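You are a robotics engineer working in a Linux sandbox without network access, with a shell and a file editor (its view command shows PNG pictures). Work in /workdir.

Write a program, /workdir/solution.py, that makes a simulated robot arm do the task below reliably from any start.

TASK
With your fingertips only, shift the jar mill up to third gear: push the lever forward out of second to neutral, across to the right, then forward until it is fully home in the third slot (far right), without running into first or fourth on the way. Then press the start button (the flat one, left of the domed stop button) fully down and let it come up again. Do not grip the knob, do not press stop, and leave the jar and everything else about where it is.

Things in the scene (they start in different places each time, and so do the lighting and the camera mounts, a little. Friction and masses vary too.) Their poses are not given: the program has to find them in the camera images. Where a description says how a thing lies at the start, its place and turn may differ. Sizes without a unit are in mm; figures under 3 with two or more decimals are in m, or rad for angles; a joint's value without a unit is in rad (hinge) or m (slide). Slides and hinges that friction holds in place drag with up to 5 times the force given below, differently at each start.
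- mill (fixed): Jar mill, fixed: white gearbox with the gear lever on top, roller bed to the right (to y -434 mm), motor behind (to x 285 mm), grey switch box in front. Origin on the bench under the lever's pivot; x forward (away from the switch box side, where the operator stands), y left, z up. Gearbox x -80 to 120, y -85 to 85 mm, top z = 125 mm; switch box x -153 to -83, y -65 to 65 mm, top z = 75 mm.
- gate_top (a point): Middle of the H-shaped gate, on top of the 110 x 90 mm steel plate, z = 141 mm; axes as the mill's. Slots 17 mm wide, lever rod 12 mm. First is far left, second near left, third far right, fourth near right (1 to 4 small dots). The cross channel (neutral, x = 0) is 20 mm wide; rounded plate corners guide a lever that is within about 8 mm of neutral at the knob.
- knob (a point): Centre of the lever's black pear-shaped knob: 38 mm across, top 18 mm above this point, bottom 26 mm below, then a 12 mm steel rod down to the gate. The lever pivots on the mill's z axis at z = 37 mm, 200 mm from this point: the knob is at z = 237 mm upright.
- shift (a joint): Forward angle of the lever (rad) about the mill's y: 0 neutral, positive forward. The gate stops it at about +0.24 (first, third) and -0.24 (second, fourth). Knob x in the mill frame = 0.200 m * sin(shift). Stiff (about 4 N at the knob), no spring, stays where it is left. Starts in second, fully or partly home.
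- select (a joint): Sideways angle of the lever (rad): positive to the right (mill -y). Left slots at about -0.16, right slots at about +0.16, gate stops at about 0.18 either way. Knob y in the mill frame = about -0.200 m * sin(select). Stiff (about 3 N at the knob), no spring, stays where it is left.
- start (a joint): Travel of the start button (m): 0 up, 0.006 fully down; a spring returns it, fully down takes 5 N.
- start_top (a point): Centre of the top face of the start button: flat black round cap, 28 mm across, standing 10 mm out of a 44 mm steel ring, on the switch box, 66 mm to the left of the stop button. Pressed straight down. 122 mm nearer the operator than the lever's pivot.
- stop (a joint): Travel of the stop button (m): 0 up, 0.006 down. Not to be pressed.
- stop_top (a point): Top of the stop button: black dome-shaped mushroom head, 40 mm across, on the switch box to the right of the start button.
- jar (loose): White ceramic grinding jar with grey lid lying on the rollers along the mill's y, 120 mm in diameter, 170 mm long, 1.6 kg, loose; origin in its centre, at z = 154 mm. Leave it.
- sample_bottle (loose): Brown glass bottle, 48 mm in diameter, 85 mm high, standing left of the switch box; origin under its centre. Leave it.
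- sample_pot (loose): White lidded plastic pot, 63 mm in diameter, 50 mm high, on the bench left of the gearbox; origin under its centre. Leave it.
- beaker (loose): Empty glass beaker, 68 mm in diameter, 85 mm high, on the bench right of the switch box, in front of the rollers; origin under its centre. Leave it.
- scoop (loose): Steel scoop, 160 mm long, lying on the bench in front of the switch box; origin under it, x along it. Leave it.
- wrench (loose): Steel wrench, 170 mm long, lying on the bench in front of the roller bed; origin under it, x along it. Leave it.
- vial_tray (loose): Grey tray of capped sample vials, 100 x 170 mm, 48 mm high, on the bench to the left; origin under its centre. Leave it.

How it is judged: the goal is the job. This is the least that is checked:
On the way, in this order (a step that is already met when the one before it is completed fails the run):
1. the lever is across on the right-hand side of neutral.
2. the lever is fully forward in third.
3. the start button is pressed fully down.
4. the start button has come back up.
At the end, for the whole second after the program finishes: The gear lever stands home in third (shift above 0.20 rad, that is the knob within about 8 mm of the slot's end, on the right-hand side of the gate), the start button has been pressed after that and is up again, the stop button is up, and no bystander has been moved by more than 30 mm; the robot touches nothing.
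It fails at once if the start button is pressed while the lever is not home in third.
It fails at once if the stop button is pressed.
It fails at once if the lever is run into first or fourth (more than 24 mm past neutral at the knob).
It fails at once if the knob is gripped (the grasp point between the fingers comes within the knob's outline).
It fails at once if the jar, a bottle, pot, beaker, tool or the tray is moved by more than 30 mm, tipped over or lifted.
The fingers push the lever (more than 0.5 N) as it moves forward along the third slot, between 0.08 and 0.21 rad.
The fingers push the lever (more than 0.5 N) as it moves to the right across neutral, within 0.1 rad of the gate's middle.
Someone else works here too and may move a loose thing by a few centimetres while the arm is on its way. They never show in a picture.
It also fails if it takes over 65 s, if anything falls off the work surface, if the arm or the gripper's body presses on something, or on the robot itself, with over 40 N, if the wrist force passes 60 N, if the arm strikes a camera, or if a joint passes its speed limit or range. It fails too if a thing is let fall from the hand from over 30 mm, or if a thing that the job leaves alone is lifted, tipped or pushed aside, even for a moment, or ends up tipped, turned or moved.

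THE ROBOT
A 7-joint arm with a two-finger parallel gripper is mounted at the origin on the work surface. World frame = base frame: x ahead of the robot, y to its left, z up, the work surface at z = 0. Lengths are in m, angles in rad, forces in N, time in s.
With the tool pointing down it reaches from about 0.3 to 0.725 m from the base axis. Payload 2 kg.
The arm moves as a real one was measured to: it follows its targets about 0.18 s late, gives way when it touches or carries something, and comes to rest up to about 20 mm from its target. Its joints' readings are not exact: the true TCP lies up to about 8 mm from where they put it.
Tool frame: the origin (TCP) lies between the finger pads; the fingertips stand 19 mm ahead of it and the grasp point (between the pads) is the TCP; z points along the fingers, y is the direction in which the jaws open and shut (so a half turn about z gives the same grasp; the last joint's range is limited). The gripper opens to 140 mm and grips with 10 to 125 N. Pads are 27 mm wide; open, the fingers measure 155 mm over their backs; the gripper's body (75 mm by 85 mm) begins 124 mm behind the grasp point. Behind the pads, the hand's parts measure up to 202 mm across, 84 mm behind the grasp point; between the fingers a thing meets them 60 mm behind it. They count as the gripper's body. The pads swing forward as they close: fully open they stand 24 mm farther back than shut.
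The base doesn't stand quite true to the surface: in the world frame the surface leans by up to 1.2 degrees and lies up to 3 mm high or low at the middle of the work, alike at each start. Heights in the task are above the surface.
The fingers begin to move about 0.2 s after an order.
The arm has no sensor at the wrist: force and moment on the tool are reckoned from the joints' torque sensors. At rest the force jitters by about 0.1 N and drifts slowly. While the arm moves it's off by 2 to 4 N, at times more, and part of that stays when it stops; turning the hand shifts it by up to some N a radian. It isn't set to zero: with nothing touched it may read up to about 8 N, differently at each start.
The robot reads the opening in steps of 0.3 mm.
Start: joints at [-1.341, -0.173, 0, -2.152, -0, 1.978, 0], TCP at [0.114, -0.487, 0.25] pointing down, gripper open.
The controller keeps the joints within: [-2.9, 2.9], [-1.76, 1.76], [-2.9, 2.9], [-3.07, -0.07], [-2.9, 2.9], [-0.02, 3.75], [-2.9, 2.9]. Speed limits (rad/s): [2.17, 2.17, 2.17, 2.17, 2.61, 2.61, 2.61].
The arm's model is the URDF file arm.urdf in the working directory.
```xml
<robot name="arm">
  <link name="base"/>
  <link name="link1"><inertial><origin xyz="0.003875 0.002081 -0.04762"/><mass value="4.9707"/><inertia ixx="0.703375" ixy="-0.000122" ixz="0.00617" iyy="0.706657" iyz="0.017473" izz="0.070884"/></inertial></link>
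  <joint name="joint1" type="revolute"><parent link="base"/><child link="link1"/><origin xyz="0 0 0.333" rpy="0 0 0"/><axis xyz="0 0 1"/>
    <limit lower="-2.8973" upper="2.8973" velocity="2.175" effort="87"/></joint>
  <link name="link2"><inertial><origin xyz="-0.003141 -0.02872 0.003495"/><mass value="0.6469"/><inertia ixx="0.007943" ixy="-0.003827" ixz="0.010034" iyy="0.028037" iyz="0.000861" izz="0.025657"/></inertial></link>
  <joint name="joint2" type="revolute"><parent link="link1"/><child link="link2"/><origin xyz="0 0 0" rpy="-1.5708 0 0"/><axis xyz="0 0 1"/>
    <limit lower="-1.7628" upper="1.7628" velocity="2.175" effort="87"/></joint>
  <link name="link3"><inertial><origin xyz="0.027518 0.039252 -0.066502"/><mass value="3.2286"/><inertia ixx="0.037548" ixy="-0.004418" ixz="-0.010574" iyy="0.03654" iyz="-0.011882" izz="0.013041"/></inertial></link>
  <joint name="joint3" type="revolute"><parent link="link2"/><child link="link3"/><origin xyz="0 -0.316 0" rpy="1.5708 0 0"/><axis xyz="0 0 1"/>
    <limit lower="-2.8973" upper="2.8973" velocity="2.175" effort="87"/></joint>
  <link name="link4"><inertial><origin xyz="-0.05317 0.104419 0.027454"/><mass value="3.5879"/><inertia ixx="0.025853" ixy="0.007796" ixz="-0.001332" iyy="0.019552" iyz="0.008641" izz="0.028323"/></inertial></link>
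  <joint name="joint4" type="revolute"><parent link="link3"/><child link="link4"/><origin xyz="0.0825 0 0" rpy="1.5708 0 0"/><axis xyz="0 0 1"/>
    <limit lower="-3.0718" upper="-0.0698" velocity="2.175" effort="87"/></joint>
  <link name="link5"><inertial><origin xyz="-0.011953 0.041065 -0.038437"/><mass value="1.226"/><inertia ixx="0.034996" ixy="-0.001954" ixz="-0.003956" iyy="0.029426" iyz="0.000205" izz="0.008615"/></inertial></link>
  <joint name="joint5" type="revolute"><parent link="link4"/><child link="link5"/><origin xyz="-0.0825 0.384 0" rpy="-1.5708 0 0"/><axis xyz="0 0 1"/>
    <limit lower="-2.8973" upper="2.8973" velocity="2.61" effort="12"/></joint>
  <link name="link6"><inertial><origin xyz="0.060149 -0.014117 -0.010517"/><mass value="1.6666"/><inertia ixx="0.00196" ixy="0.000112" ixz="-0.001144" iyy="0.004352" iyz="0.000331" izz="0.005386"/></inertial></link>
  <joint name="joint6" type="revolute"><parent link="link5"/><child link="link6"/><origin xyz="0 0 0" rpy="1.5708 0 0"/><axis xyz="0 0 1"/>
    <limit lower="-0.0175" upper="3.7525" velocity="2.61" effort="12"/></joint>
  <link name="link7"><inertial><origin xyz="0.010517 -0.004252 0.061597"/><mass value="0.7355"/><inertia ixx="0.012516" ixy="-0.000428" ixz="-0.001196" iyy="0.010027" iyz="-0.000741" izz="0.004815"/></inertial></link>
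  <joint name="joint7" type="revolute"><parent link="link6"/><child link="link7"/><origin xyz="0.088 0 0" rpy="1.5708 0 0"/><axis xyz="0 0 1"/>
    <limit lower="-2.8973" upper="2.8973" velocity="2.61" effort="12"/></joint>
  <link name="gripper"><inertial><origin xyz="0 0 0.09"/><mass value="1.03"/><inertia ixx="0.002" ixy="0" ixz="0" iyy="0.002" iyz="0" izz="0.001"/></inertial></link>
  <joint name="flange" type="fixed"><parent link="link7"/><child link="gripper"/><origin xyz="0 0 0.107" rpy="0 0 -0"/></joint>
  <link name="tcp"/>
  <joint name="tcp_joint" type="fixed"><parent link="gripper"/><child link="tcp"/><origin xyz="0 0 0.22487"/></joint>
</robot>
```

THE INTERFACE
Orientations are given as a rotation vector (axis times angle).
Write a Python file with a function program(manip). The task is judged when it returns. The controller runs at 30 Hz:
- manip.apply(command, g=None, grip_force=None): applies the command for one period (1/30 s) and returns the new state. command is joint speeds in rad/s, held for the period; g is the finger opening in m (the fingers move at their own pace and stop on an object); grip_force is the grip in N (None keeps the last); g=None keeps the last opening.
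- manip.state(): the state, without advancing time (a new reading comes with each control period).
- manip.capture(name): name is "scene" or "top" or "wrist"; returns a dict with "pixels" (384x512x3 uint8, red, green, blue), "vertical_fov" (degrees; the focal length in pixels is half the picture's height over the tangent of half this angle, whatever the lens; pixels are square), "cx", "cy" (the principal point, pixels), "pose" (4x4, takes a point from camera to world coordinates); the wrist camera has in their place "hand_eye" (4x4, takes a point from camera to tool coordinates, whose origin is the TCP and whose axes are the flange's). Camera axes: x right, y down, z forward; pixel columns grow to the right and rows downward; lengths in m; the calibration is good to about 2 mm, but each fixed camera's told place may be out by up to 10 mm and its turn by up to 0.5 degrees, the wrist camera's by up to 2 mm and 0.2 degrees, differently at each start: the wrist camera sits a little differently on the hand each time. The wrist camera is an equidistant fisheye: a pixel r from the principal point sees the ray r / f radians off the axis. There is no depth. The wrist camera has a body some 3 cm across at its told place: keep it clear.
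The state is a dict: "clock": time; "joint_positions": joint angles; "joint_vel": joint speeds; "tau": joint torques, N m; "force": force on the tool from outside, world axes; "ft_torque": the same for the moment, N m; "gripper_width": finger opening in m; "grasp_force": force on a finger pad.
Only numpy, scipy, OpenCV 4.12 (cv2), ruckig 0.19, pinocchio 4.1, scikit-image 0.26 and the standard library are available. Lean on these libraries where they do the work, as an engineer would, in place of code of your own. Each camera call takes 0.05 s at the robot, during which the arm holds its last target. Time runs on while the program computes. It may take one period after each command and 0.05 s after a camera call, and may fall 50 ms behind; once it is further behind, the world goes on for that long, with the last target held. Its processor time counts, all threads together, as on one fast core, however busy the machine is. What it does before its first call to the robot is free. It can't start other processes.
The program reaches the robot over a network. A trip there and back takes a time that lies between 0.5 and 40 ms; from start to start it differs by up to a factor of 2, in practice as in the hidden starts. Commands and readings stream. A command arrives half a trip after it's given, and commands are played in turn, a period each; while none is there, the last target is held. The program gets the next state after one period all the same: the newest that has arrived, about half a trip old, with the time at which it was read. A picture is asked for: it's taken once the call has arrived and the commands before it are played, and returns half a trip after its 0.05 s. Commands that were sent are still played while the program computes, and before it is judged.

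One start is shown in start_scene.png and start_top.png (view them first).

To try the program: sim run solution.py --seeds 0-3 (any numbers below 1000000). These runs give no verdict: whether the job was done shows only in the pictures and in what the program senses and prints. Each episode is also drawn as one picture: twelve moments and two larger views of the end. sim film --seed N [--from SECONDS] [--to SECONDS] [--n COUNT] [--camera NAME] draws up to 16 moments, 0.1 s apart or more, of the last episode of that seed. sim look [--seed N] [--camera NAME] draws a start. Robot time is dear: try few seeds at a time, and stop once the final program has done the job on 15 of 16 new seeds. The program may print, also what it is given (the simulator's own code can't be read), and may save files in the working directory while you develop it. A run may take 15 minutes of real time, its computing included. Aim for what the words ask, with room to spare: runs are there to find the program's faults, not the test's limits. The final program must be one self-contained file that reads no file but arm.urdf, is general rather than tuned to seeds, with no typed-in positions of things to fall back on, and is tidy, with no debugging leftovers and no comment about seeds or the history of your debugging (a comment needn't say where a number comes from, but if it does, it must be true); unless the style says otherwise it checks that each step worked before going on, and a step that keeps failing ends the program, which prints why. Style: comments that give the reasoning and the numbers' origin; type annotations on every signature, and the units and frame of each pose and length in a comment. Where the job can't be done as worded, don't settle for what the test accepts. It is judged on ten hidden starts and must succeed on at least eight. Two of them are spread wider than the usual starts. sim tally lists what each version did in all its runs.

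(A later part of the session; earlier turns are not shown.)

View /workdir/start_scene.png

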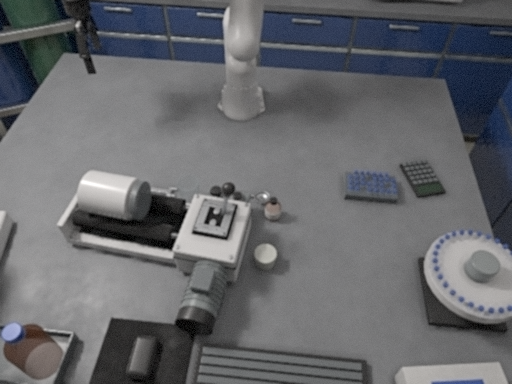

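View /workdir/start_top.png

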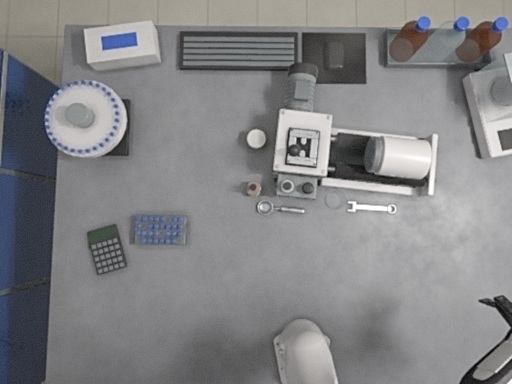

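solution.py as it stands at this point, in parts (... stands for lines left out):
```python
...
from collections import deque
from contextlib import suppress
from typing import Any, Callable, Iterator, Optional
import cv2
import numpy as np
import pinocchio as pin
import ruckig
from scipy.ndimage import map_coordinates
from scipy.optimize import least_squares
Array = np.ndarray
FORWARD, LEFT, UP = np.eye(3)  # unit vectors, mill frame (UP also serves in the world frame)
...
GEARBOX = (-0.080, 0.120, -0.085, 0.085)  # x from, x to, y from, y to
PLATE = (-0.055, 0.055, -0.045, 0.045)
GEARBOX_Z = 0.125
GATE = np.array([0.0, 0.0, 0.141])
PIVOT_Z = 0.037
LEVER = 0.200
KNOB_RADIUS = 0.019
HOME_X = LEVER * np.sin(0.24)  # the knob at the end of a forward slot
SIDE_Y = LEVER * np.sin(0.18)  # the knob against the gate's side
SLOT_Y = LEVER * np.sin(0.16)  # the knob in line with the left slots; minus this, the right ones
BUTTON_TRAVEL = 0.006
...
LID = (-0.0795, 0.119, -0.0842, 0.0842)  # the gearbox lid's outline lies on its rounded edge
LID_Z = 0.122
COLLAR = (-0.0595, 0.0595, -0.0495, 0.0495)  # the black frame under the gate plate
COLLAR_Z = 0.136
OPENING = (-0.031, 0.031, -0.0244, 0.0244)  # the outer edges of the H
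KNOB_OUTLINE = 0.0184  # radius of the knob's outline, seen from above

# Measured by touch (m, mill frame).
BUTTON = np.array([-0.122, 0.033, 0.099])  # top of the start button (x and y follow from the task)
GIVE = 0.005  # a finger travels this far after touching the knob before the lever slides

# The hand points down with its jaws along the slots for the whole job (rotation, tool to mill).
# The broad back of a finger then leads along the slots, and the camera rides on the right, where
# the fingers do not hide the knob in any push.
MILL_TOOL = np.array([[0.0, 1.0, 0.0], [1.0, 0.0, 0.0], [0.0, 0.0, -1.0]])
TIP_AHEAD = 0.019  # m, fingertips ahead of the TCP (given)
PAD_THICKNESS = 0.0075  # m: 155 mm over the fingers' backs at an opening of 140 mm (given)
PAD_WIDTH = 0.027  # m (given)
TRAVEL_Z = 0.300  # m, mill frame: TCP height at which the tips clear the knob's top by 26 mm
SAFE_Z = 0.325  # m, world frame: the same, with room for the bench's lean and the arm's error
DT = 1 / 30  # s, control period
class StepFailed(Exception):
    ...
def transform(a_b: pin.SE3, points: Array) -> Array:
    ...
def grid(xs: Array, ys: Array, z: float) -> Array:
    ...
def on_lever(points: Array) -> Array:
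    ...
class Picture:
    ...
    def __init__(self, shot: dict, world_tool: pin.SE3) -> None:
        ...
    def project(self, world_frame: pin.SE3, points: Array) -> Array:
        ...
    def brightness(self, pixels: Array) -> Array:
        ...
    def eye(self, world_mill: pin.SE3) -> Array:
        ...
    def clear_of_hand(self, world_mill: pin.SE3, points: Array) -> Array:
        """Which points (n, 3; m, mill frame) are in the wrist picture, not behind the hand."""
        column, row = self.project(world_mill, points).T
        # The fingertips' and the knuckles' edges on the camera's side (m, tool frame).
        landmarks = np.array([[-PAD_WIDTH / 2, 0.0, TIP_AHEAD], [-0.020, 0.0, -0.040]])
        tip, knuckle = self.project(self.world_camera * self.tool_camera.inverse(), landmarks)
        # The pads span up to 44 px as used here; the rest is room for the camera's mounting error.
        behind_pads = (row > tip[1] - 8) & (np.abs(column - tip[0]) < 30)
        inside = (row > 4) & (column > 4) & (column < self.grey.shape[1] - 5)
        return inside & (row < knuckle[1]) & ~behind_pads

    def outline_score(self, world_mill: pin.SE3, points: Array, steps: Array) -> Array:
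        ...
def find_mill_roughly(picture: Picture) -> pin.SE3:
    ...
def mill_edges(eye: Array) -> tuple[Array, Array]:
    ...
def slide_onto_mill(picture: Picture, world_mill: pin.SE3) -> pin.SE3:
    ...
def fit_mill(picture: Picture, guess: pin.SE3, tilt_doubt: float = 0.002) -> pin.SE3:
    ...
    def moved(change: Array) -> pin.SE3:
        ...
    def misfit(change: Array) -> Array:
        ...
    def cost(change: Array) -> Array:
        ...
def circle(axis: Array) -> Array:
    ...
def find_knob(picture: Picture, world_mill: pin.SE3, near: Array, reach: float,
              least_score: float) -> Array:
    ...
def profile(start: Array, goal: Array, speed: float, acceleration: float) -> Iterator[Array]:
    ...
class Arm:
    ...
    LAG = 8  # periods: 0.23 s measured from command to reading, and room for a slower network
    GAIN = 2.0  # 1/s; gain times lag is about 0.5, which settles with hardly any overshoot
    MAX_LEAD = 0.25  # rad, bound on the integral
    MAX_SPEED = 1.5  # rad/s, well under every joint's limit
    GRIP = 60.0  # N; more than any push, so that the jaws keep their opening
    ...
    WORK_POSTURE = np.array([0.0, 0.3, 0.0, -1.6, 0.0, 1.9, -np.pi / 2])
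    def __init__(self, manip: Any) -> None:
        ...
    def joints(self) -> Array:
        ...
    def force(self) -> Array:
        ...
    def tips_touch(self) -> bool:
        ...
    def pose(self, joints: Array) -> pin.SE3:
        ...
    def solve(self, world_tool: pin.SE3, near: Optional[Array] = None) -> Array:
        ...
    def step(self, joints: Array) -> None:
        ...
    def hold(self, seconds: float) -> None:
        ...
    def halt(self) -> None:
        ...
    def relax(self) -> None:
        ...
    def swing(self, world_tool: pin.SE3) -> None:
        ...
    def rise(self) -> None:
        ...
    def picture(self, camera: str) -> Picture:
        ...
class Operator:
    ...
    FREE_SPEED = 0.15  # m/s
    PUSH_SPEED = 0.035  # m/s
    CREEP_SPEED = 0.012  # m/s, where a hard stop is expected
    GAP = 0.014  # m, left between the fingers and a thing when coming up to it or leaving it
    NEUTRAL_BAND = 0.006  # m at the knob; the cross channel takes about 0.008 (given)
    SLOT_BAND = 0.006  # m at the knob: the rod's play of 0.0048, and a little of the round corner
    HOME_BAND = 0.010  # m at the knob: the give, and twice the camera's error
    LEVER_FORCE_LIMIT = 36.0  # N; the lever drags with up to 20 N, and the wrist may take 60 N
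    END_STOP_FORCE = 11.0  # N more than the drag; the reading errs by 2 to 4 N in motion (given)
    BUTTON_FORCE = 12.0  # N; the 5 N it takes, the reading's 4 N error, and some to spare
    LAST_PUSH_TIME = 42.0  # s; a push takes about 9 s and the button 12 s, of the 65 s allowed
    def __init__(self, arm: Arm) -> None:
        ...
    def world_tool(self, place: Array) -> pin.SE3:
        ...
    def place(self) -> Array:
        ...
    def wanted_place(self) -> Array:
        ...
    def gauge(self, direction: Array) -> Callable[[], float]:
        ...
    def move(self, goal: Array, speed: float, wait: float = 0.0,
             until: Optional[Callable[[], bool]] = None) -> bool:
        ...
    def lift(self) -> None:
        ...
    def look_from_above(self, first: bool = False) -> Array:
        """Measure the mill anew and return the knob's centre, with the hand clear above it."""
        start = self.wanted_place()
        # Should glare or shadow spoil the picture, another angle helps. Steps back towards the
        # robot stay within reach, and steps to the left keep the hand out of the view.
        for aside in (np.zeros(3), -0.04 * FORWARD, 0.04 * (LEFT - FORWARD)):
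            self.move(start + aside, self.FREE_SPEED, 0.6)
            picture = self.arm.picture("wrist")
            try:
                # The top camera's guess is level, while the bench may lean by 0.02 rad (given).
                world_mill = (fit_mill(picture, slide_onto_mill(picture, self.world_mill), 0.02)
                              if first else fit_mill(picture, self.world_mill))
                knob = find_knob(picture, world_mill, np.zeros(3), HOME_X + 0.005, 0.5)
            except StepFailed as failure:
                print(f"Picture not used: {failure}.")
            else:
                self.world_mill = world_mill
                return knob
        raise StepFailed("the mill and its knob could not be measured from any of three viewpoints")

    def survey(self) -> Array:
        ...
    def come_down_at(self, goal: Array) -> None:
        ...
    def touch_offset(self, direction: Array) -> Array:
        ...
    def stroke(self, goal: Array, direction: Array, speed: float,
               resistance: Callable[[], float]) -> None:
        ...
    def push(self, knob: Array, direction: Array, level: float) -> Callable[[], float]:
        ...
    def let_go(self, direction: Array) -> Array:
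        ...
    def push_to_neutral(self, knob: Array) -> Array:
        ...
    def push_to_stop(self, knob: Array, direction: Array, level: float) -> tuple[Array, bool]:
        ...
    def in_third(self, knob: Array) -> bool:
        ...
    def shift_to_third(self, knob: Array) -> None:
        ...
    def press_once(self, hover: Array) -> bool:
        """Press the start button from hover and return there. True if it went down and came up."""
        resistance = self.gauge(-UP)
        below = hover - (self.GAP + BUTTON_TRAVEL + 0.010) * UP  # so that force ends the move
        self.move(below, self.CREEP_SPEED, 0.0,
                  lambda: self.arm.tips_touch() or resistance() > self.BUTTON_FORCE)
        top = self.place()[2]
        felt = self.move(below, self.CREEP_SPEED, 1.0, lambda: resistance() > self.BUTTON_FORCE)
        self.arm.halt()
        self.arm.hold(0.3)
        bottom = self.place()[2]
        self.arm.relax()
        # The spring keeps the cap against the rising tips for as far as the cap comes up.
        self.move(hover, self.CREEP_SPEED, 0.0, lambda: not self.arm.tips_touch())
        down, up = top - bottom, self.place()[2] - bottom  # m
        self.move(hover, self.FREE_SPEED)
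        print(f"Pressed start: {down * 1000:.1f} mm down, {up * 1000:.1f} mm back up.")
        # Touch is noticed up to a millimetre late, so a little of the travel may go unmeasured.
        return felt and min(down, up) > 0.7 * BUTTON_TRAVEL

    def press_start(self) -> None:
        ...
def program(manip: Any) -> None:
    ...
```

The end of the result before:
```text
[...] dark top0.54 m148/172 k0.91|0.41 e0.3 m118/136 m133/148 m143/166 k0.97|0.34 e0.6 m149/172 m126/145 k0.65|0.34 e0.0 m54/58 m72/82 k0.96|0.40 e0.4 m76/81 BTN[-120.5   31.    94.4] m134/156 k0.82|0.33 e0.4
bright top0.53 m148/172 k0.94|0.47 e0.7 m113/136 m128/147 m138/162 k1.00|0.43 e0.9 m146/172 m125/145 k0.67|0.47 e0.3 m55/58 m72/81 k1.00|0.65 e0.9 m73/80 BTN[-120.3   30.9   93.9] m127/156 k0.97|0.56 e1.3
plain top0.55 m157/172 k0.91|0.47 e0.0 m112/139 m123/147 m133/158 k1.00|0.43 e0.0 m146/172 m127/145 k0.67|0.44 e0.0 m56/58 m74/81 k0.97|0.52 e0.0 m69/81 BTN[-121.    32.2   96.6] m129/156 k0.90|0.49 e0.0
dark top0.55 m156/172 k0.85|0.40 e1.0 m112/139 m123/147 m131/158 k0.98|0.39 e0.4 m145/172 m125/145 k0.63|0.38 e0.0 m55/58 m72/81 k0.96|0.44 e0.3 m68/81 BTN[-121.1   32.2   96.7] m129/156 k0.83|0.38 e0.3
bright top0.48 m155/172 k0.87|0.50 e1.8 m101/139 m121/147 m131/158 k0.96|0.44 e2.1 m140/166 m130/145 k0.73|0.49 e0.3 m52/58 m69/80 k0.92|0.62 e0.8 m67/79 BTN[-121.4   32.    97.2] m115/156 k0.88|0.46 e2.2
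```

```bash
cd /workdir; python3 - <<'E'
s=open('solution.py').read()
def rep(a,b):
    global s
    assert s.count(a)==1,(a,s.count(a)); s=s.replace(a,b)
rep("0.033, 0.099]","0.033, 0.096]")
rep("BUTTON_TRAVEL + 0.010)","BUTTON_TRAVEL + 0.015)")
rep("felt = self.move(below, self.CREEP_SPEED, 1.0,","felt = self.move(below, self.CREEP_SPEED, 1.5,")
rep('''        # Should glare or shadow spoil the picture, another angle helps. Steps back towards the
        # robot stay within reach, and steps to the left keep the hand out of the view.
''','''        # Should glare or shadow spoil the picture, another angle helps. Steps (m) back towards the
        # robot stay within reach, and steps to the left keep the hand out of the view.
''')
rep("# The pads span up to 44 px as used here; the rest is room for the camera's mounting error.","# px: the shut pads show about 22 wide; the rest allows for their opening and the mount.")
open('solution.py','w').write(s)
E
cat > dev/inject.py <<'E'

_n=[0,0]; _ptn=Operator.push_to_neutral; _fk0=find_knob
def ptn(self,knob):
    _n[0]+=1
    if _n[0]==1: self.push(knob,FORWARD,GIVE+.008); return self.let_go(FORWARD)
    return _ptn(self,knob)
Operator.push_to_neutral=ptn
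def find_knob(*a):
    _n[1]+=1
    if _n[1] in (1,6,7): raise StepFailed('injected')
    return _fk0(*a)
E
cat solution.py dev/inject.py dev/tail.py > dev/inj.py; sim run dev/inj.py --seeds 8; cat solution.py; awk 'length>104' solution.py
```

```text
seed 8: ran (54.11 s, 0.68 s of it while the program computed)
  peaks (forces smoothed over 0.04 s; joint_speed as a share of its limit): {'wrist_N': 17.2, 'joint_speed': 0.46}
  printed:
      KNOB injected
    Picture not used: injected.
      t5.6 gate [644.7 284.3 139.4] [-1.2 -0.1 10.2] knob [-20.7  33. ] sc 0.96 tcp-knob [-48.1  27.6  93.8]
      drag 5.4 pad 4.8
      end [-22.4  31.9 236.9] pad 4.8 w 13.8 lead 0.05
      t12.0 gate [644.2 284.2 140.1] [-1.2 -0.1 10.4] knob [10.2 31.5] sc 0.96 tcp-knob [-54.9   1.   65. ]
    Pushed to neutral: shift +0.051 rad, select -0.158 rad.
      drag 3.7 pad 4.0
      t18.2 gate [642.9 283.5 138.8] [-1.2 -0.1 10.2] knob [11.3 33.8] sc 0.52 tcp-knob [26.6 -2.8 11.6]
      end [ 27.6  31.6 246.7] pad 5.3 w 13.8 lead 0.04
      t21.2 gate [644.1 282.8 139.6] [-1.2 -0.2 10.2] knob [-0.3 33. ] sc 0.93 tcp-knob [48.6 -2.2 60.8]
    Pushed to neutral: shift -0.002 rad, select -0.166 rad.
      drag 4.9 pad 4.8
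      end [ -1.   -6.4 240.4] pad 15.6 w -0.0 lead 0.05
      KNOB injected
    Picture not used: injected.
      KNOB injected
    Picture not used: injected.
      t33.7 gate [644.9 284.5 139.9] [-1.2 -0.2 10.2] knob [  0.6 -32.7] sc 0.92 tcp-knob [-38.6  85.   65.4]
    Pushed across: shift +0.003 rad, select +0.164 rad.
      drag 5.7 pad 4.2
      end [ 13.5 -32.8 229.6] pad 15.7 w 13.8 lead 0.07
      t42.6 gate [643.4 283.  139.1] [-1.2 -0.2 10.2] knob [ 44.1 -32.1] sc 0.98 tcp-knob [-52.2   1.   68.7]
    Pushed into third: shift +0.222 rad, select +0.161 rad.
    Pressed start: 6.2 mm down, 6.5 mm back up.
      t52.7 gate [644.2 285.  140.1] [-1.2 -0.2 10.2] knob [ 42.6 -32.7] sc 0.87 tcp-knob [-168.2   65.9   69.1]
    Done: the lever is in third and start has been pressed.
    0.41152
seed 8 drawn, picture: /workdir/pics/film_20_8.png
1 run
"""Shift the jar mill from second to third gear with the fingertips, then press start.

The top camera finds the mill roughly. From then on the wrist camera measures the mill and the
knob before and after every push, so the errors of the fixed camera and of the joint readings drop
out, and the next push is always chosen from where the knob is seen to be. The gate's ends and the
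button's travel are found by feel.

Units are m, rad, N and s unless a comment says otherwise. The frames are:
  world   the robot's base, as the joint readings give it
  mill    on the bench under the lever's pivot: x forward, y left, z up
  tool    at the TCP: z along the fingers, y the way the jaws open
  camera  x right, y down, z forward
A pose named a_b takes a point from frame b to frame a.
"""
from collections import deque
from contextlib import suppress
from typing import Any, Callable, Iterator, Optional

import cv2
import numpy as np
import pinocchio as pin
import ruckig
from scipy.ndimage import map_coordinates
from scipy.optimize import least_squares

Array = np.ndarray
FORWARD, LEFT, UP = np.eye(3)  # unit vectors, mill frame (UP also serves in the world frame)

# The mill as the task gives it (m, mill frame).
GEARBOX = (-0.080, 0.120, -0.085, 0.085)  # x from, x to, y from, y to
PLATE = (-0.055, 0.055, -0.045, 0.045)
GEARBOX_Z = 0.125
GATE = np.array([0.0, 0.0, 0.141])
PIVOT_Z = 0.037
LEVER = 0.200
KNOB_RADIUS = 0.019
HOME_X = LEVER * np.sin(0.24)  # the knob at the end of a forward slot
SIDE_Y = LEVER * np.sin(0.18)  # the knob against the gate's side
SLOT_Y = LEVER * np.sin(0.16)  # the knob in line with the left slots; minus this, the right ones
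BUTTON_TRAVEL = 0.006

# What the task leaves out, measured by fitting wrist pictures from several poses (m, mill frame).
LID = (-0.0795, 0.119, -0.0842, 0.0842)  # the gearbox lid's outline lies on its rounded edge
LID_Z = 0.122
COLLAR = (-0.0595, 0.0595, -0.0495, 0.0495)  # the black frame under the gate plate
COLLAR_Z = 0.136
OPENING = (-0.031, 0.031, -0.0244, 0.0244)  # the outer edges of the H
KNOB_OUTLINE = 0.0184  # radius of the knob's outline, seen from above

# Measured by touch (m, mill frame).
BUTTON = np.array([-0.122, 0.033, 0.096])  # top of the start button (x and y follow from the task)
GIVE = 0.005  # a finger travels this far after touching the knob before the lever slides

# The hand points down with its jaws along the slots for the whole job (rotation, tool to mill).
# The broad back of a finger then leads along the slots, and the camera rides on the right, where
# the fingers do not hide the knob in any push.
MILL_TOOL = np.array([[0.0, 1.0, 0.0], [1.0, 0.0, 0.0], [0.0, 0.0, -1.0]])
TIP_AHEAD = 0.019  # m, fingertips ahead of the TCP (given)
PAD_THICKNESS = 0.0075  # m: 155 mm over the fingers' backs at an opening of 140 mm (given)
PAD_WIDTH = 0.027  # m (given)
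TRAVEL_Z = 0.300  # m, mill frame: TCP height at which the tips clear the knob's top by 26 mm
SAFE_Z = 0.325  # m, world frame: the same, with room for the bench's lean and the arm's error
DT = 1 / 30  # s, control period


class StepFailed(Exception):
    """A step did not work and going on would be unsafe or pointless."""


def transform(a_b: pin.SE3, points: Array) -> Array:
    """Take points (..., 3; m) from frame b to frame a."""
    return points @ a_b.rotation.T + a_b.translation


def grid(xs: Array, ys: Array, z: float) -> Array:
    """All the points (x, y, z), shaped (len(xs), len(ys), 3); m, in the caller's frame."""
    return np.stack(np.broadcast_arrays(xs[:, None], ys[None, :], z), axis=-1)


def on_lever(points: Array) -> Array:
    """The knob's centre when it stands over the given points (..., 3; m, mill frame)."""
    knobs = points.copy()
    knobs[..., 2] = PIVOT_Z + np.sqrt(LEVER**2 - points[..., 0]**2 - points[..., 1]**2)
    return knobs


# ---------------------------------------------------------------------------------------- seeing

class Picture:
    """A grey picture with its lens and its pose world_camera (m)."""

    def __init__(self, shot: dict, world_tool: pin.SE3) -> None:
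        self.on_wrist = "hand_eye" in shot
        self.world_camera = (world_tool * pin.SE3(np.array(shot["hand_eye"])) if self.on_wrist
                             else pin.SE3(np.array(shot["pose"])))
        self.tool_camera = world_tool.inverse() * self.world_camera
        grey = cv2.cvtColor(shot["pixels"], cv2.COLOR_RGB2GRAY).astype(np.float32)
        self.grey = cv2.GaussianBlur(grey, (0, 0), 0.8)  # px; just enough to calm the pixel noise
        self.focal = grey.shape[0] / 2 / np.tan(np.radians(shot["vertical_fov"]) / 2)  # px
        self.centre = np.array([shot["cx"], shot["cy"]])  # px

    def project(self, world_frame: pin.SE3, points: Array) -> Array:
        """Pixels (column, row) of points (..., 3; m) given in the frame at world_frame."""
        p = transform(self.world_camera.inverse() * world_frame, points)
        if not self.on_wrist:
            return self.centre + self.focal * p[..., :2] / p[..., 2:]
        off_axis = np.linalg.norm(p[..., :2], axis=-1, keepdims=True) + 1e-12
        return self.centre + self.focal * np.arctan2(off_axis, p[..., 2:]) * p[..., :2] / off_axis

    def brightness(self, pixels: Array) -> Array:
        """Grey levels (0 to 255) at pixels (..., 2; column, row)."""
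        return map_coordinates(self.grey, [pixels[..., 1], pixels[..., 0]], order=1, mode="nearest")

    def eye(self, world_mill: pin.SE3) -> Array:
        """The camera's place (m, mill frame)."""
        return world_mill.actInv(self.world_camera.translation)

    def clear_of_hand(self, world_mill: pin.SE3, points: Array) -> Array:
        """Which points (n, 3; m, mill frame) are in the wrist picture, not behind the hand."""
        column, row = self.project(world_mill, points).T
        # The fingertips' and the knuckles' edges on the camera's side (m, tool frame).
        landmarks = np.array([[-PAD_WIDTH / 2, 0.0, TIP_AHEAD], [-0.020, 0.0, -0.040]])
        tip, knuckle = self.project(self.world_camera * self.tool_camera.inverse(), landmarks)
        # px: the shut pads show about 22 wide; the rest allows for their opening and the mount.
        behind_pads = (row > tip[1] - 8) & (np.abs(column - tip[0]) < 30)
        inside = (row > 4) & (column > 4) & (column < self.grey.shape[1] - 5)
        return inside & (row < knuckle[1]) & ~behind_pads

    def outline_score(self, world_mill: pin.SE3, points: Array, steps: Array) -> Array:
        """How well outlines fit: 1 if it gets brighter along the step at every point, 0 by chance.

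        points (..., n, 3) and steps (n, 3) are in m, mill frame. Contrast saturates at about 15
        grey levels, so a complete faint outline beats a few glaring edges.
        """
        rise = (self.brightness(self.project(world_mill, points + steps))
                - self.brightness(self.project(world_mill, points - steps)))
        return np.tanh(rise / 15).mean(axis=-1)


def find_mill_roughly(picture: Picture) -> pin.SE3:
    """world_mill (m) from the top camera, good to about 30 mm and 3 degrees.

    A plan of the bench at the gearbox's height is matched with a sketch of the mill's light and
    dark areas, at every turn that leaves the switch box towards the robot.
    """
    cell, half = 0.004, 44  # m, about one pixel; and the sketch's half size in cells
    # World frame; covers the arm's reach plus the sketch's half size.
    places = grid(np.arange(0.10, 1.0, cell), np.arange(-0.65, 0.65, cell), GEARBOX_Z)
    plan = picture.brightness(picture.project(pin.SE3.Identity(), places))
    areas = [((-0.105, 0.140, -0.105, 0.105), 0.45),  # m, mill frame, and lightness: bench around
             ((-0.035, 0.055, -0.160, -0.100), 0.10),  # black rollers
             (GEARBOX, 1.0), (PLATE, 0.45), (OPENING, 0.15)]
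    span = np.arange(-half, half + 1) * cell
    best, world_mill = -1.0, pin.SE3.Identity()
    for turn in np.radians(np.arange(-75, 76, 3)):
        rotation = pin.exp3(turn * UP)
        x, y, _ = np.moveaxis(grid(span, span, 0.0) @ rotation, -1, 0)
        sketch = np.full(x.shape, np.nan, np.float32)
        for (x0, x1, y0, y1), lightness in areas:
            sketch[(x > x0) & (x < x1) & (y > y0) & (y < y1)] = lightness
        sketch = np.nan_to_num(sketch - np.nanmean(sketch))
        _, score, _, (j, i) = cv2.minMaxLoc(cv2.matchTemplate(plan, sketch, cv2.TM_CCOEFF_NORMED))
        if score > best:
            best, world_mill = score, pin.SE3(rotation, places[i + half, j + half] - GEARBOX_Z * UP)
    # The mill scores about 0.6. A weak match is let through, since the wrist camera checks it.
    if best < 0.3:
        raise StepFailed(f"the top camera does not show the mill (match {best:.2f})")
    return world_mill


def mill_edges(eye: Array) -> tuple[Array, Array]:
    """Points on the mill's clear edges as seen from eye, and unit steps from dark to light.

    All in m, mill frame.
    """
    points, normals = [], []
    along_all = np.linspace(0.1, 0.9, 16)  # shares of a side's length, short of the corners
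    along_slots = np.array([0.08, 0.16, 0.24, 0.76, 0.84, 0.92])  # either side of the H's tongue
    for box, height, outside_lighter in ((LID, LID_Z, -1), (COLLAR, COLLAR_Z, 1),
                                         (OPENING, GATE[2], 1)):
        x0, x1, y0, y1 = box
        corners = np.array([[x0, y0, height], [x0, y1, height], [x1, y1, height], [x1, y0, height]])
        for a, b, outward in zip(corners, np.roll(corners, -1, 0), (-FORWARD, LEFT, FORWARD, -LEFT)):
            along = along_slots if box is OPENING and outward[0] else along_all
            side = a + along[:, None] * (b - a)
            if (eye - a) @ outward > 0:  # the wall under this edge faces the camera
                if box is LID:
                    continue  # white on white: no dependable edge
                if box is COLLAR:
                    side[:, 2] = GEARBOX_Z  # the black ends at the wall's foot
            points.append(side)
            normals.append(np.tile(outside_lighter * outward, (len(side), 1)))
    return np.vstack(points), np.vstack(normals)


def slide_onto_mill(picture: Picture, world_mill: pin.SE3) -> pin.SE3:
    """Shift a rough world_mill (m) along the bench until its edges meet the wrist picture's."""
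    points, normals = mill_edges(picture.eye(world_mill))
    span = np.arange(-0.045, 0.046, 0.003)  # m; the top camera's and the arm's errors add up to 0.03
    shifts = grid(span, span, 0.0).reshape(-1, 3)
    scores = picture.outline_score(world_mill, points + shifts[:, None], 0.003 * normals)
    return world_mill * pin.SE3(np.eye(3), shifts[scores.argmax()])


def fit_mill(picture: Picture, guess: pin.SE3, tilt_doubt: float = 0.002) -> pin.SE3:
    """Refine the guess at world_mill (m) on the edges in a wrist picture.

    One picture from above tells the tilt only weakly, so the guess's tilt is held to within about
    tilt_doubt (rad). The default suits a guess that has been measured before.
    """
    points, normals = mill_edges(picture.eye(guess))
    visible = picture.clear_of_hand(guess, points)
    points, normals = points[visible], normals[visible]

    def moved(change: Array) -> pin.SE3:
        """The guess, shifted (m, mill frame) and turned (rotation vector) about the gate."""
        rotation = pin.exp3(change[3:])
        return guess * pin.SE3(rotation, change[:3] + GATE - rotation @ GATE)

    def misfit(change: Array) -> Array:
        """Distances (px) across the edges from the model to where they were found."""
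        return ((picture.project(moved(change), points) - edges) * across).sum(axis=1)[found]

    def cost(change: Array) -> Array:
        """The misfit, levelling off beyond 1 px as the knob hides some edges, and the tilt prior."""
        distances = misfit(change)
        return np.r_[distances / (1 + distances**2)**0.35, change[3:5] / tilt_doubt]

    change = np.zeros(6)
    for reach in (8, 4, 2):  # px, how far to each side an edge is sought
        pixels = picture.project(moved(change), points)
        across = picture.project(moved(change), points + 0.001 * normals) - pixels
        across /= np.linalg.norm(across, axis=1, keepdims=True)
        offsets = np.arange(-reach, reach + 0.1, 0.25)
        scan = pixels + offsets[:, None, None] * across
        rise = picture.brightness(scan + across) - picture.brightness(scan - across)
        steepest = offsets[rise.argmax(axis=0)]
        edges = pixels + steepest[:, None] * across
        found = (rise.max(axis=0) > 8) & (np.abs(steepest) < reach)  # 8 grey levels: above noise
        change = least_squares(cost, change, x_scale=0.01, max_nfev=12).x
    matched = int((np.abs(misfit(change)) < 1.0).sum())
    if matched < max(30, 0.55 * len(points)):
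        raise StepFailed(f"only {matched} of {len(points)} edge points of the mill were matched")
    return moved(change)


def circle(axis: Array) -> Array:
    """Unit vectors (40, 3) all round a roughly upright axis; mill frame."""
    first = np.cross(axis, FORWARD)
    plane = np.array([first, np.cross(axis, first)])
    plane /= np.linalg.norm(plane, axis=1, keepdims=True)
< truncated lines 285-398 >
...)
        self.target = self.target + speeds * DT
        self.state = self.manip.apply(speeds, g=self.opening, grip_force=self.GRIP)
        self.forces.append(self.state["force"])

    def hold(self, seconds: float) -> None:
        """Keep working towards the last wanted joint angles."""
        for _ in range(round(seconds / DT)):
            self.step(self.wanted[-1])

    def halt(self) -> None:
        """Accept the present place as the wanted one, so that the arm presses no harder."""
        self.wanted.extend([self.joints()] * (self.LAG + 1))

    def relax(self) -> None:
        """Drop the lead that a load has built up; left to unwind, it would delay a retreat."""
        self.halt()
        self.lead = np.zeros(7)

    def swing(self, world_tool: pin.SE3) -> None:
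        """Move through free space to world_tool (m), straight in joint space."""
        goal = self.solve(world_tool, self.WORK_POSTURE)
        for joints in profile(self.wanted[-1], goal, 1.0, 2.0):  # rad/s, rad/s^2
            self.step(joints)

    def rise(self) -> None:
        """Lift the hand straight up to the height that is safe anywhere over the mill."""
        start = self.pose(self.wanted[-1])
        goal = np.r_[start.translation[:2], SAFE_Z]
        for place in profile(start.translation, goal, 0.2, 0.8):  # m/s, m/s^2
            self.step(self.solve(pin.SE3(start.rotation, place)))

    def picture(self, camera: str) -> Picture:
        """Take a picture; the arm should be at rest."""
        shot = self.manip.capture(camera)
        self.state = self.manip.state()
        return Picture(shot, self.pose(self.joints()))


# --------------------------------------------------------------------------------------- the job

class Operator:
    """Works the mill. Places and directions are in the mill frame; places in m."""

    FREE_SPEED = 0.15  # m/s
    PUSH_SPEED = 0.035  # m/s
    CREEP_SPEED = 0.012  # m/s, where a hard stop is expected
    GAP = 0.014  # m, left between the fingers and a thing when coming up to it or leaving it
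    NEUTRAL_BAND = 0.006  # m at the knob; the cross channel takes about 0.008 (given)
    SLOT_BAND = 0.006  # m at the knob: the rod's play of 0.0048, and a little of the round corner
    HOME_BAND = 0.010  # m at the knob: the give, and twice the camera's error
    LEVER_FORCE_LIMIT = 36.0  # N; the lever drags with up to 20 N, and the wrist may take 60 N
    END_STOP_FORCE = 11.0  # N more than the drag; the reading errs by 2 to 4 N in motion (given)
    BUTTON_FORCE = 12.0  # N; the 5 N it takes, the reading's 4 N error, and some to spare
    LAST_PUSH_TIME = 42.0  # s; a push takes about 9 s and the button 12 s, of the 65 s allowed

    def __init__(self, arm: Arm) -> None:
        self.arm = arm
        self.world_mill = find_mill_roughly(arm.picture("top"))
        # Pointing down at SAFE_Z, the elbow is nearly straight 0.72 m from the base. If the start of
        # the sideways push is over 0.67 m away, the hand leans, tips forward, which brings the
        # wrist (0.33 m above the TCP) back by the excess.
        farthest = np.linalg.norm(self.world_mill.act(0.08 * LEFT)[:2])  # m, world frame
        self.lean = pin.exp3(-np.clip((farthest - 0.67) / 0.33, 0.0, 0.25) * LEFT)  # a rotation

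    def world_tool(self, place: Array) -> pin.SE3:
        """The hand's working pose (m, world frame) with the TCP at place."""
        return self.world_mill * pin.SE3(self.lean @ MILL_TOOL, place)

    def place(self) -> Array:
        """Where the TCP is measured to be."""
        return self.world_mill.actInv(self.arm.pose(self.arm.joints()).translation)

    def wanted_place(self) -> Array:
        """Where the TCP was last asked to be."""
        return self.world_mill.actInv(self.arm.pose(self.arm.wanted[-1]).translation)

    def gauge(self, direction: Array) -> Callable[[], float]:
        """A gauge, zeroed now, of the force (N) that resists motion along direction."""
        zero, axis = self.arm.force(), self.world_mill.rotation @ direction
        return lambda: float((zero - self.arm.force()) @ axis)

    def move(self, goal: Array, speed: float, wait: float = 0.0,
             until: Optional[Callable[[], bool]] = None) -> bool:
        """Lead the TCP straight to goal at speed (m/s) and wait there (s), or until a condition.

        Returns whether the condition came true.
        """
        path = list(profile(self.wanted_place(), goal, speed, 0.6))  # m/s^2
        for place in path + [goal] * round(wait / DT):
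            self.arm.step(self.arm.solve(self.world_tool(place)))
            if until is not None and until():
                return True
        return False

    def lift(self) -> None:
        """Bring the TCP straight to its travelling height."""
        self.move(np.r_[self.wanted_place()[:2], TRAVEL_Z], self.FREE_SPEED)

    def look_from_above(self, first: bool = False) -> Array:
        """Measure the mill anew and return the knob's centre, with the hand clear above it."""
        start = self.wanted_place()
        # Should glare or shadow spoil the picture, another angle helps. Steps (m) back towards the
        # robot stay within reach, and steps to the left keep the hand out of the view.
        for aside in (np.zeros(3), -0.04 * FORWARD, 0.04 * (LEFT - FORWARD)):
            self.move(start + aside, self.FREE_SPEED, 0.6)
            picture = self.arm.picture("wrist")
            try:
                # The top camera's guess is level, while the bench may lean by 0.02 rad (given).
                world_mill = (fit_mill(picture, slide_onto_mill(picture, self.world_mill), 0.02)
                              if first else fit_mill(picture, self.world_mill))
                knob = find_knob(picture, world_mill, np.zeros(3), HOME_X + 0.005, 0.5)
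            except StepFailed as failure:
                print(f"Picture not used: {failure}.")
            else:
                self.world_mill = world_mill
                return knob
        raise StepFailed("the mill and its knob could not be measured from any of three viewpoints")

    def survey(self) -> Array:
        """Bring the wrist camera over the gate, measure the mill, and return the knob's centre."""
        self.arm.rise()  # first, so as to pass well over the jar
        # The camera sits 77 mm to the right of the TCP, so this puts it nearly over the gate.
        self.arm.swing(self.world_tool(np.array([-0.020, 0.070, SAFE_Z])))
        return self.look_from_above(first=True)

    def come_down_at(self, goal: Array) -> None:
        """Take the TCP over the top of the knob and down to goal, touching nothing."""
        self.move(np.r_[goal[:2], TRAVEL_Z], self.FREE_SPEED, 0.2)  # the wait lets the arm catch up
        resistance = self.gauge(-UP)
        # 15 N is some four times the reading's usual error in motion.
        if self.move(goal, self.FREE_SPEED, 0.7, lambda: resistance() > 15.0):
            raise StepFailed("the fingers met something on their way down")
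        # The joint readings' error changes by a millimetre or two on the way. A fresh fit takes
        # that out, but the job can do without it.
        with suppress(StepFailed):
            self.world_mill = fit_mill(self.arm.picture("wrist"), self.world_mill)

    def touch_offset(self, direction: Array) -> Array:
        """From the knob's centre to the TCP, when the fingers just touch it to push that way."""
        face = abs(direction @ [self.arm.opening / 2 + PAD_THICKNESS, PAD_WIDTH / 2, 0.0])
        # The tips reach 13 mm below the knob's widest part, so that they cannot ride up over it.
        return self.lean @ (-(KNOB_RADIUS + face) * direction + (TIP_AHEAD - 0.013) * UP)

    def stroke(self, goal: Array, direction: Array, speed: float,
               resistance: Callable[[], float]) -> None:
        """Push until the TCP has really got as far as goal, however much the lever drags."""
        # The last 1.5 mm come slowly and are not waited for.
        self.move(goal, speed, 2.0, lambda: (goal - self.place()) @ direction < 0.0015
                  or resistance() > self.LEVER_FORCE_LIMIT)

    def push(self, knob: Array, direction: Array, level: float) -> Callable[[], float]:
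        """Come down behind the knob and push it to knob @ direction = level (m), less the give.

        The fingers stay on the knob. Returns the gauge of the pushing force.
        """
        # With the give, a finger's back is too thin to keep the grasp point well outside the knob,
        # so the jaws are parted to push along the slots. Both fingers stay on one side of the knob.
        self.arm.opening = 0.014 * abs(direction[0])
        offset = self.touch_offset(direction)
        self.come_down_at(knob + offset - self.GAP * direction)
        resistance = self.gauge(direction)
        goal = on_lever(knob + max(level - knob @ direction, GIVE) * direction)
        self.stroke(goal + offset, direction, self.PUSH_SPEED, resistance)
        return resistance

    def let_go(self, direction: Array) -> Array:
        """Back off after a push along direction, rise, and return where the knob is then seen."""
        self.arm.relax()
        goal = self.place() - (GIVE + self.GAP) * direction
        # Rising while still against the knob would drag it, so the arm must really be clear.
        self.move(goal, self.FREE_SPEED, 1.0,
                  lambda: (self.place() - goal) @ direction < self.GAP / 2)
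        self.lift()
        return self.look_from_above()

    def push_to_neutral(self, knob: Array) -> Array:
        """Push the knob along its slot to neutral, by sight as there is no stop; return it."""
        direction = -np.sign(knob[0]) * FORWARD
        # The quick stroke may run on by some 5 mm, so it aims 8 mm short and the rest is crept.
        resistance = self.push(knob, direction, GIVE - 0.008)
        self.arm.hold(0.4)
        knob = self.place() - self.touch_offset(direction) - GIVE * direction
        # Sight improves on that reckoning, unless the hand hides too much of the knob. The narrow
        # search keeps even a mistaken correction far short of first gear.
        with suppress(StepFailed):
            picture = self.arm.picture("wrist")
            knob = find_knob(picture, fit_mill(picture, self.world_mill), knob, 0.006, 0.3)
        rest = max(-knob @ direction, 0.0) + (self.place() - self.wanted_place()) @ direction  # m
        self.stroke(self.wanted_place() + rest * direction, direction, self.CREEP_SPEED, resistance)
        return self.let_go(direction)

    def push_to_stop(self, knob: Array, direction: Array, level: float) -> tuple[Array, bool]:
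        """Push the knob against the gate, expected at knob @ direction = level (m).

        Returns the knob's centre afterwards and whether the stop was felt.
        """
        resistance = self.push(knob, direction, level - 0.006)  # m; clear of the stop for certain
        limit = min(resistance() + self.END_STOP_FORCE, self.LEVER_FORCE_LIMIT)
        # The goal lies well beyond the stop, so that it is force that ends the move.
        felt = self.move(self.wanted_place() + 0.020 * direction, self.CREEP_SPEED, 1.5,
                         lambda: resistance() > limit)
        return self.let_go(direction), felt

    def in_third(self, knob: Array) -> bool:
        """Whether the knob is seen at the end of the far right slot."""
        return bool(knob[0] > HOME_X - self.HOME_BAND and knob[1] < -SLOT_Y / 2)

    def shift_to_third(self, knob: Array) -> None:
        """Push the lever through the gate until third is both felt and seen.

        A push that fell short is simply chosen again.
        """
        home = False
        while not home:
            if self.arm.state["clock"] > self.LAST_PUSH_TIME:
                raise StepFailed("the lever is not home in third, and no time is left for a push")
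            in_line = knob[1] < -SLOT_Y + self.SLOT_BAND
            in_slot = knob[1] < -SLOT_Y / 2 and knob[0] > HOME_X / 2
            if in_line or in_slot:
                knob, felt = self.push_to_stop(knob, FORWARD, HOME_X)
                step, home = "into third", felt and self.in_third(knob)
            elif abs(knob[0]) < self.NEUTRAL_BAND:
                step, knob = "across", self.push_to_stop(knob, -LEFT, SIDE_Y)[0]
            else:
                step, knob = "to neutral", self.push_to_neutral(knob)
            print(f"Pushed {step}: shift {np.arcsin(knob[0] / LEVER):+.3f} rad, "
                  f"select {np.arcsin(-knob[1] / LEVER):+.3f} rad.")

    def press_once(self, hover: Array) -> bool:
        """Press the start button from hover and return there. True if it went down and came up."""
        resistance = self.gauge(-UP)
        below = hover - (self.GAP + BUTTON_TRAVEL + 0.015) * UP  # so that force ends the move
        self.move(below, self.CREEP_SPEED, 0.0,
                  lambda: self.arm.tips_touch() or resistance() > self.BUTTON_FORCE)
        top = self.place()[2]
        felt = self.move(below, self.CREEP_SPEED, 1.5, lambda: resistance() > self.BUTTON_FORCE)
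        self.arm.halt()
        self.arm.hold(0.3)
        bottom = self.place()[2]
        self.arm.relax()
        # The spring keeps the cap against the rising tips for as far as the cap comes up.
        self.move(hover, self.CREEP_SPEED, 0.0, lambda: not self.arm.tips_touch())
        down, up = top - bottom, self.place()[2] - bottom  # m
        self.move(hover, self.FREE_SPEED)
        print(f"Pressed start: {down * 1000:.1f} mm down, {up * 1000:.1f} mm back up.")
        # Touch is noticed up to a millimetre late, so a little of the travel may go unmeasured.
        return felt and min(down, up) > 0.7 * BUTTON_TRAVEL

    def press_start(self) -> None:
        """Press start, rise clear, and see that the lever is still in third."""
        self.arm.opening = 0.0
        hover = BUTTON + (TIP_AHEAD + self.GAP) * UP
        self.lean = np.eye(3)  # the button is near enough to be pressed squarely
        self.arm.swing(self.world_tool(np.r_[hover[:2], TRAVEL_Z]))
        self.come_down_at(hover)
        if not (self.press_once(hover) or self.press_once(hover)):
            raise StepFailed("in two tries the start button was not felt to go down and come up")
        self.lift()
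        if not self.in_third(self.look_from_above()):
            raise StepFailed("the lever is no longer in third")


def program(manip: Any) -> None:
    """Do the job, or stop clear of the mill and say why not."""
    arm = Arm(manip)
    try:
        operator = Operator(arm)
        operator.shift_to_third(operator.survey())
        operator.press_start()
        print("Done: the lever is in third and start has been pressed.")
    except StepFailed as failure:
        print(f"Stopped: {failure}.")
        arm.relax()
        with suppress(StepFailed):  # at the edge of its reach the arm rises as far as it can
            arm.rise()
        arm.hold(0.5)
```

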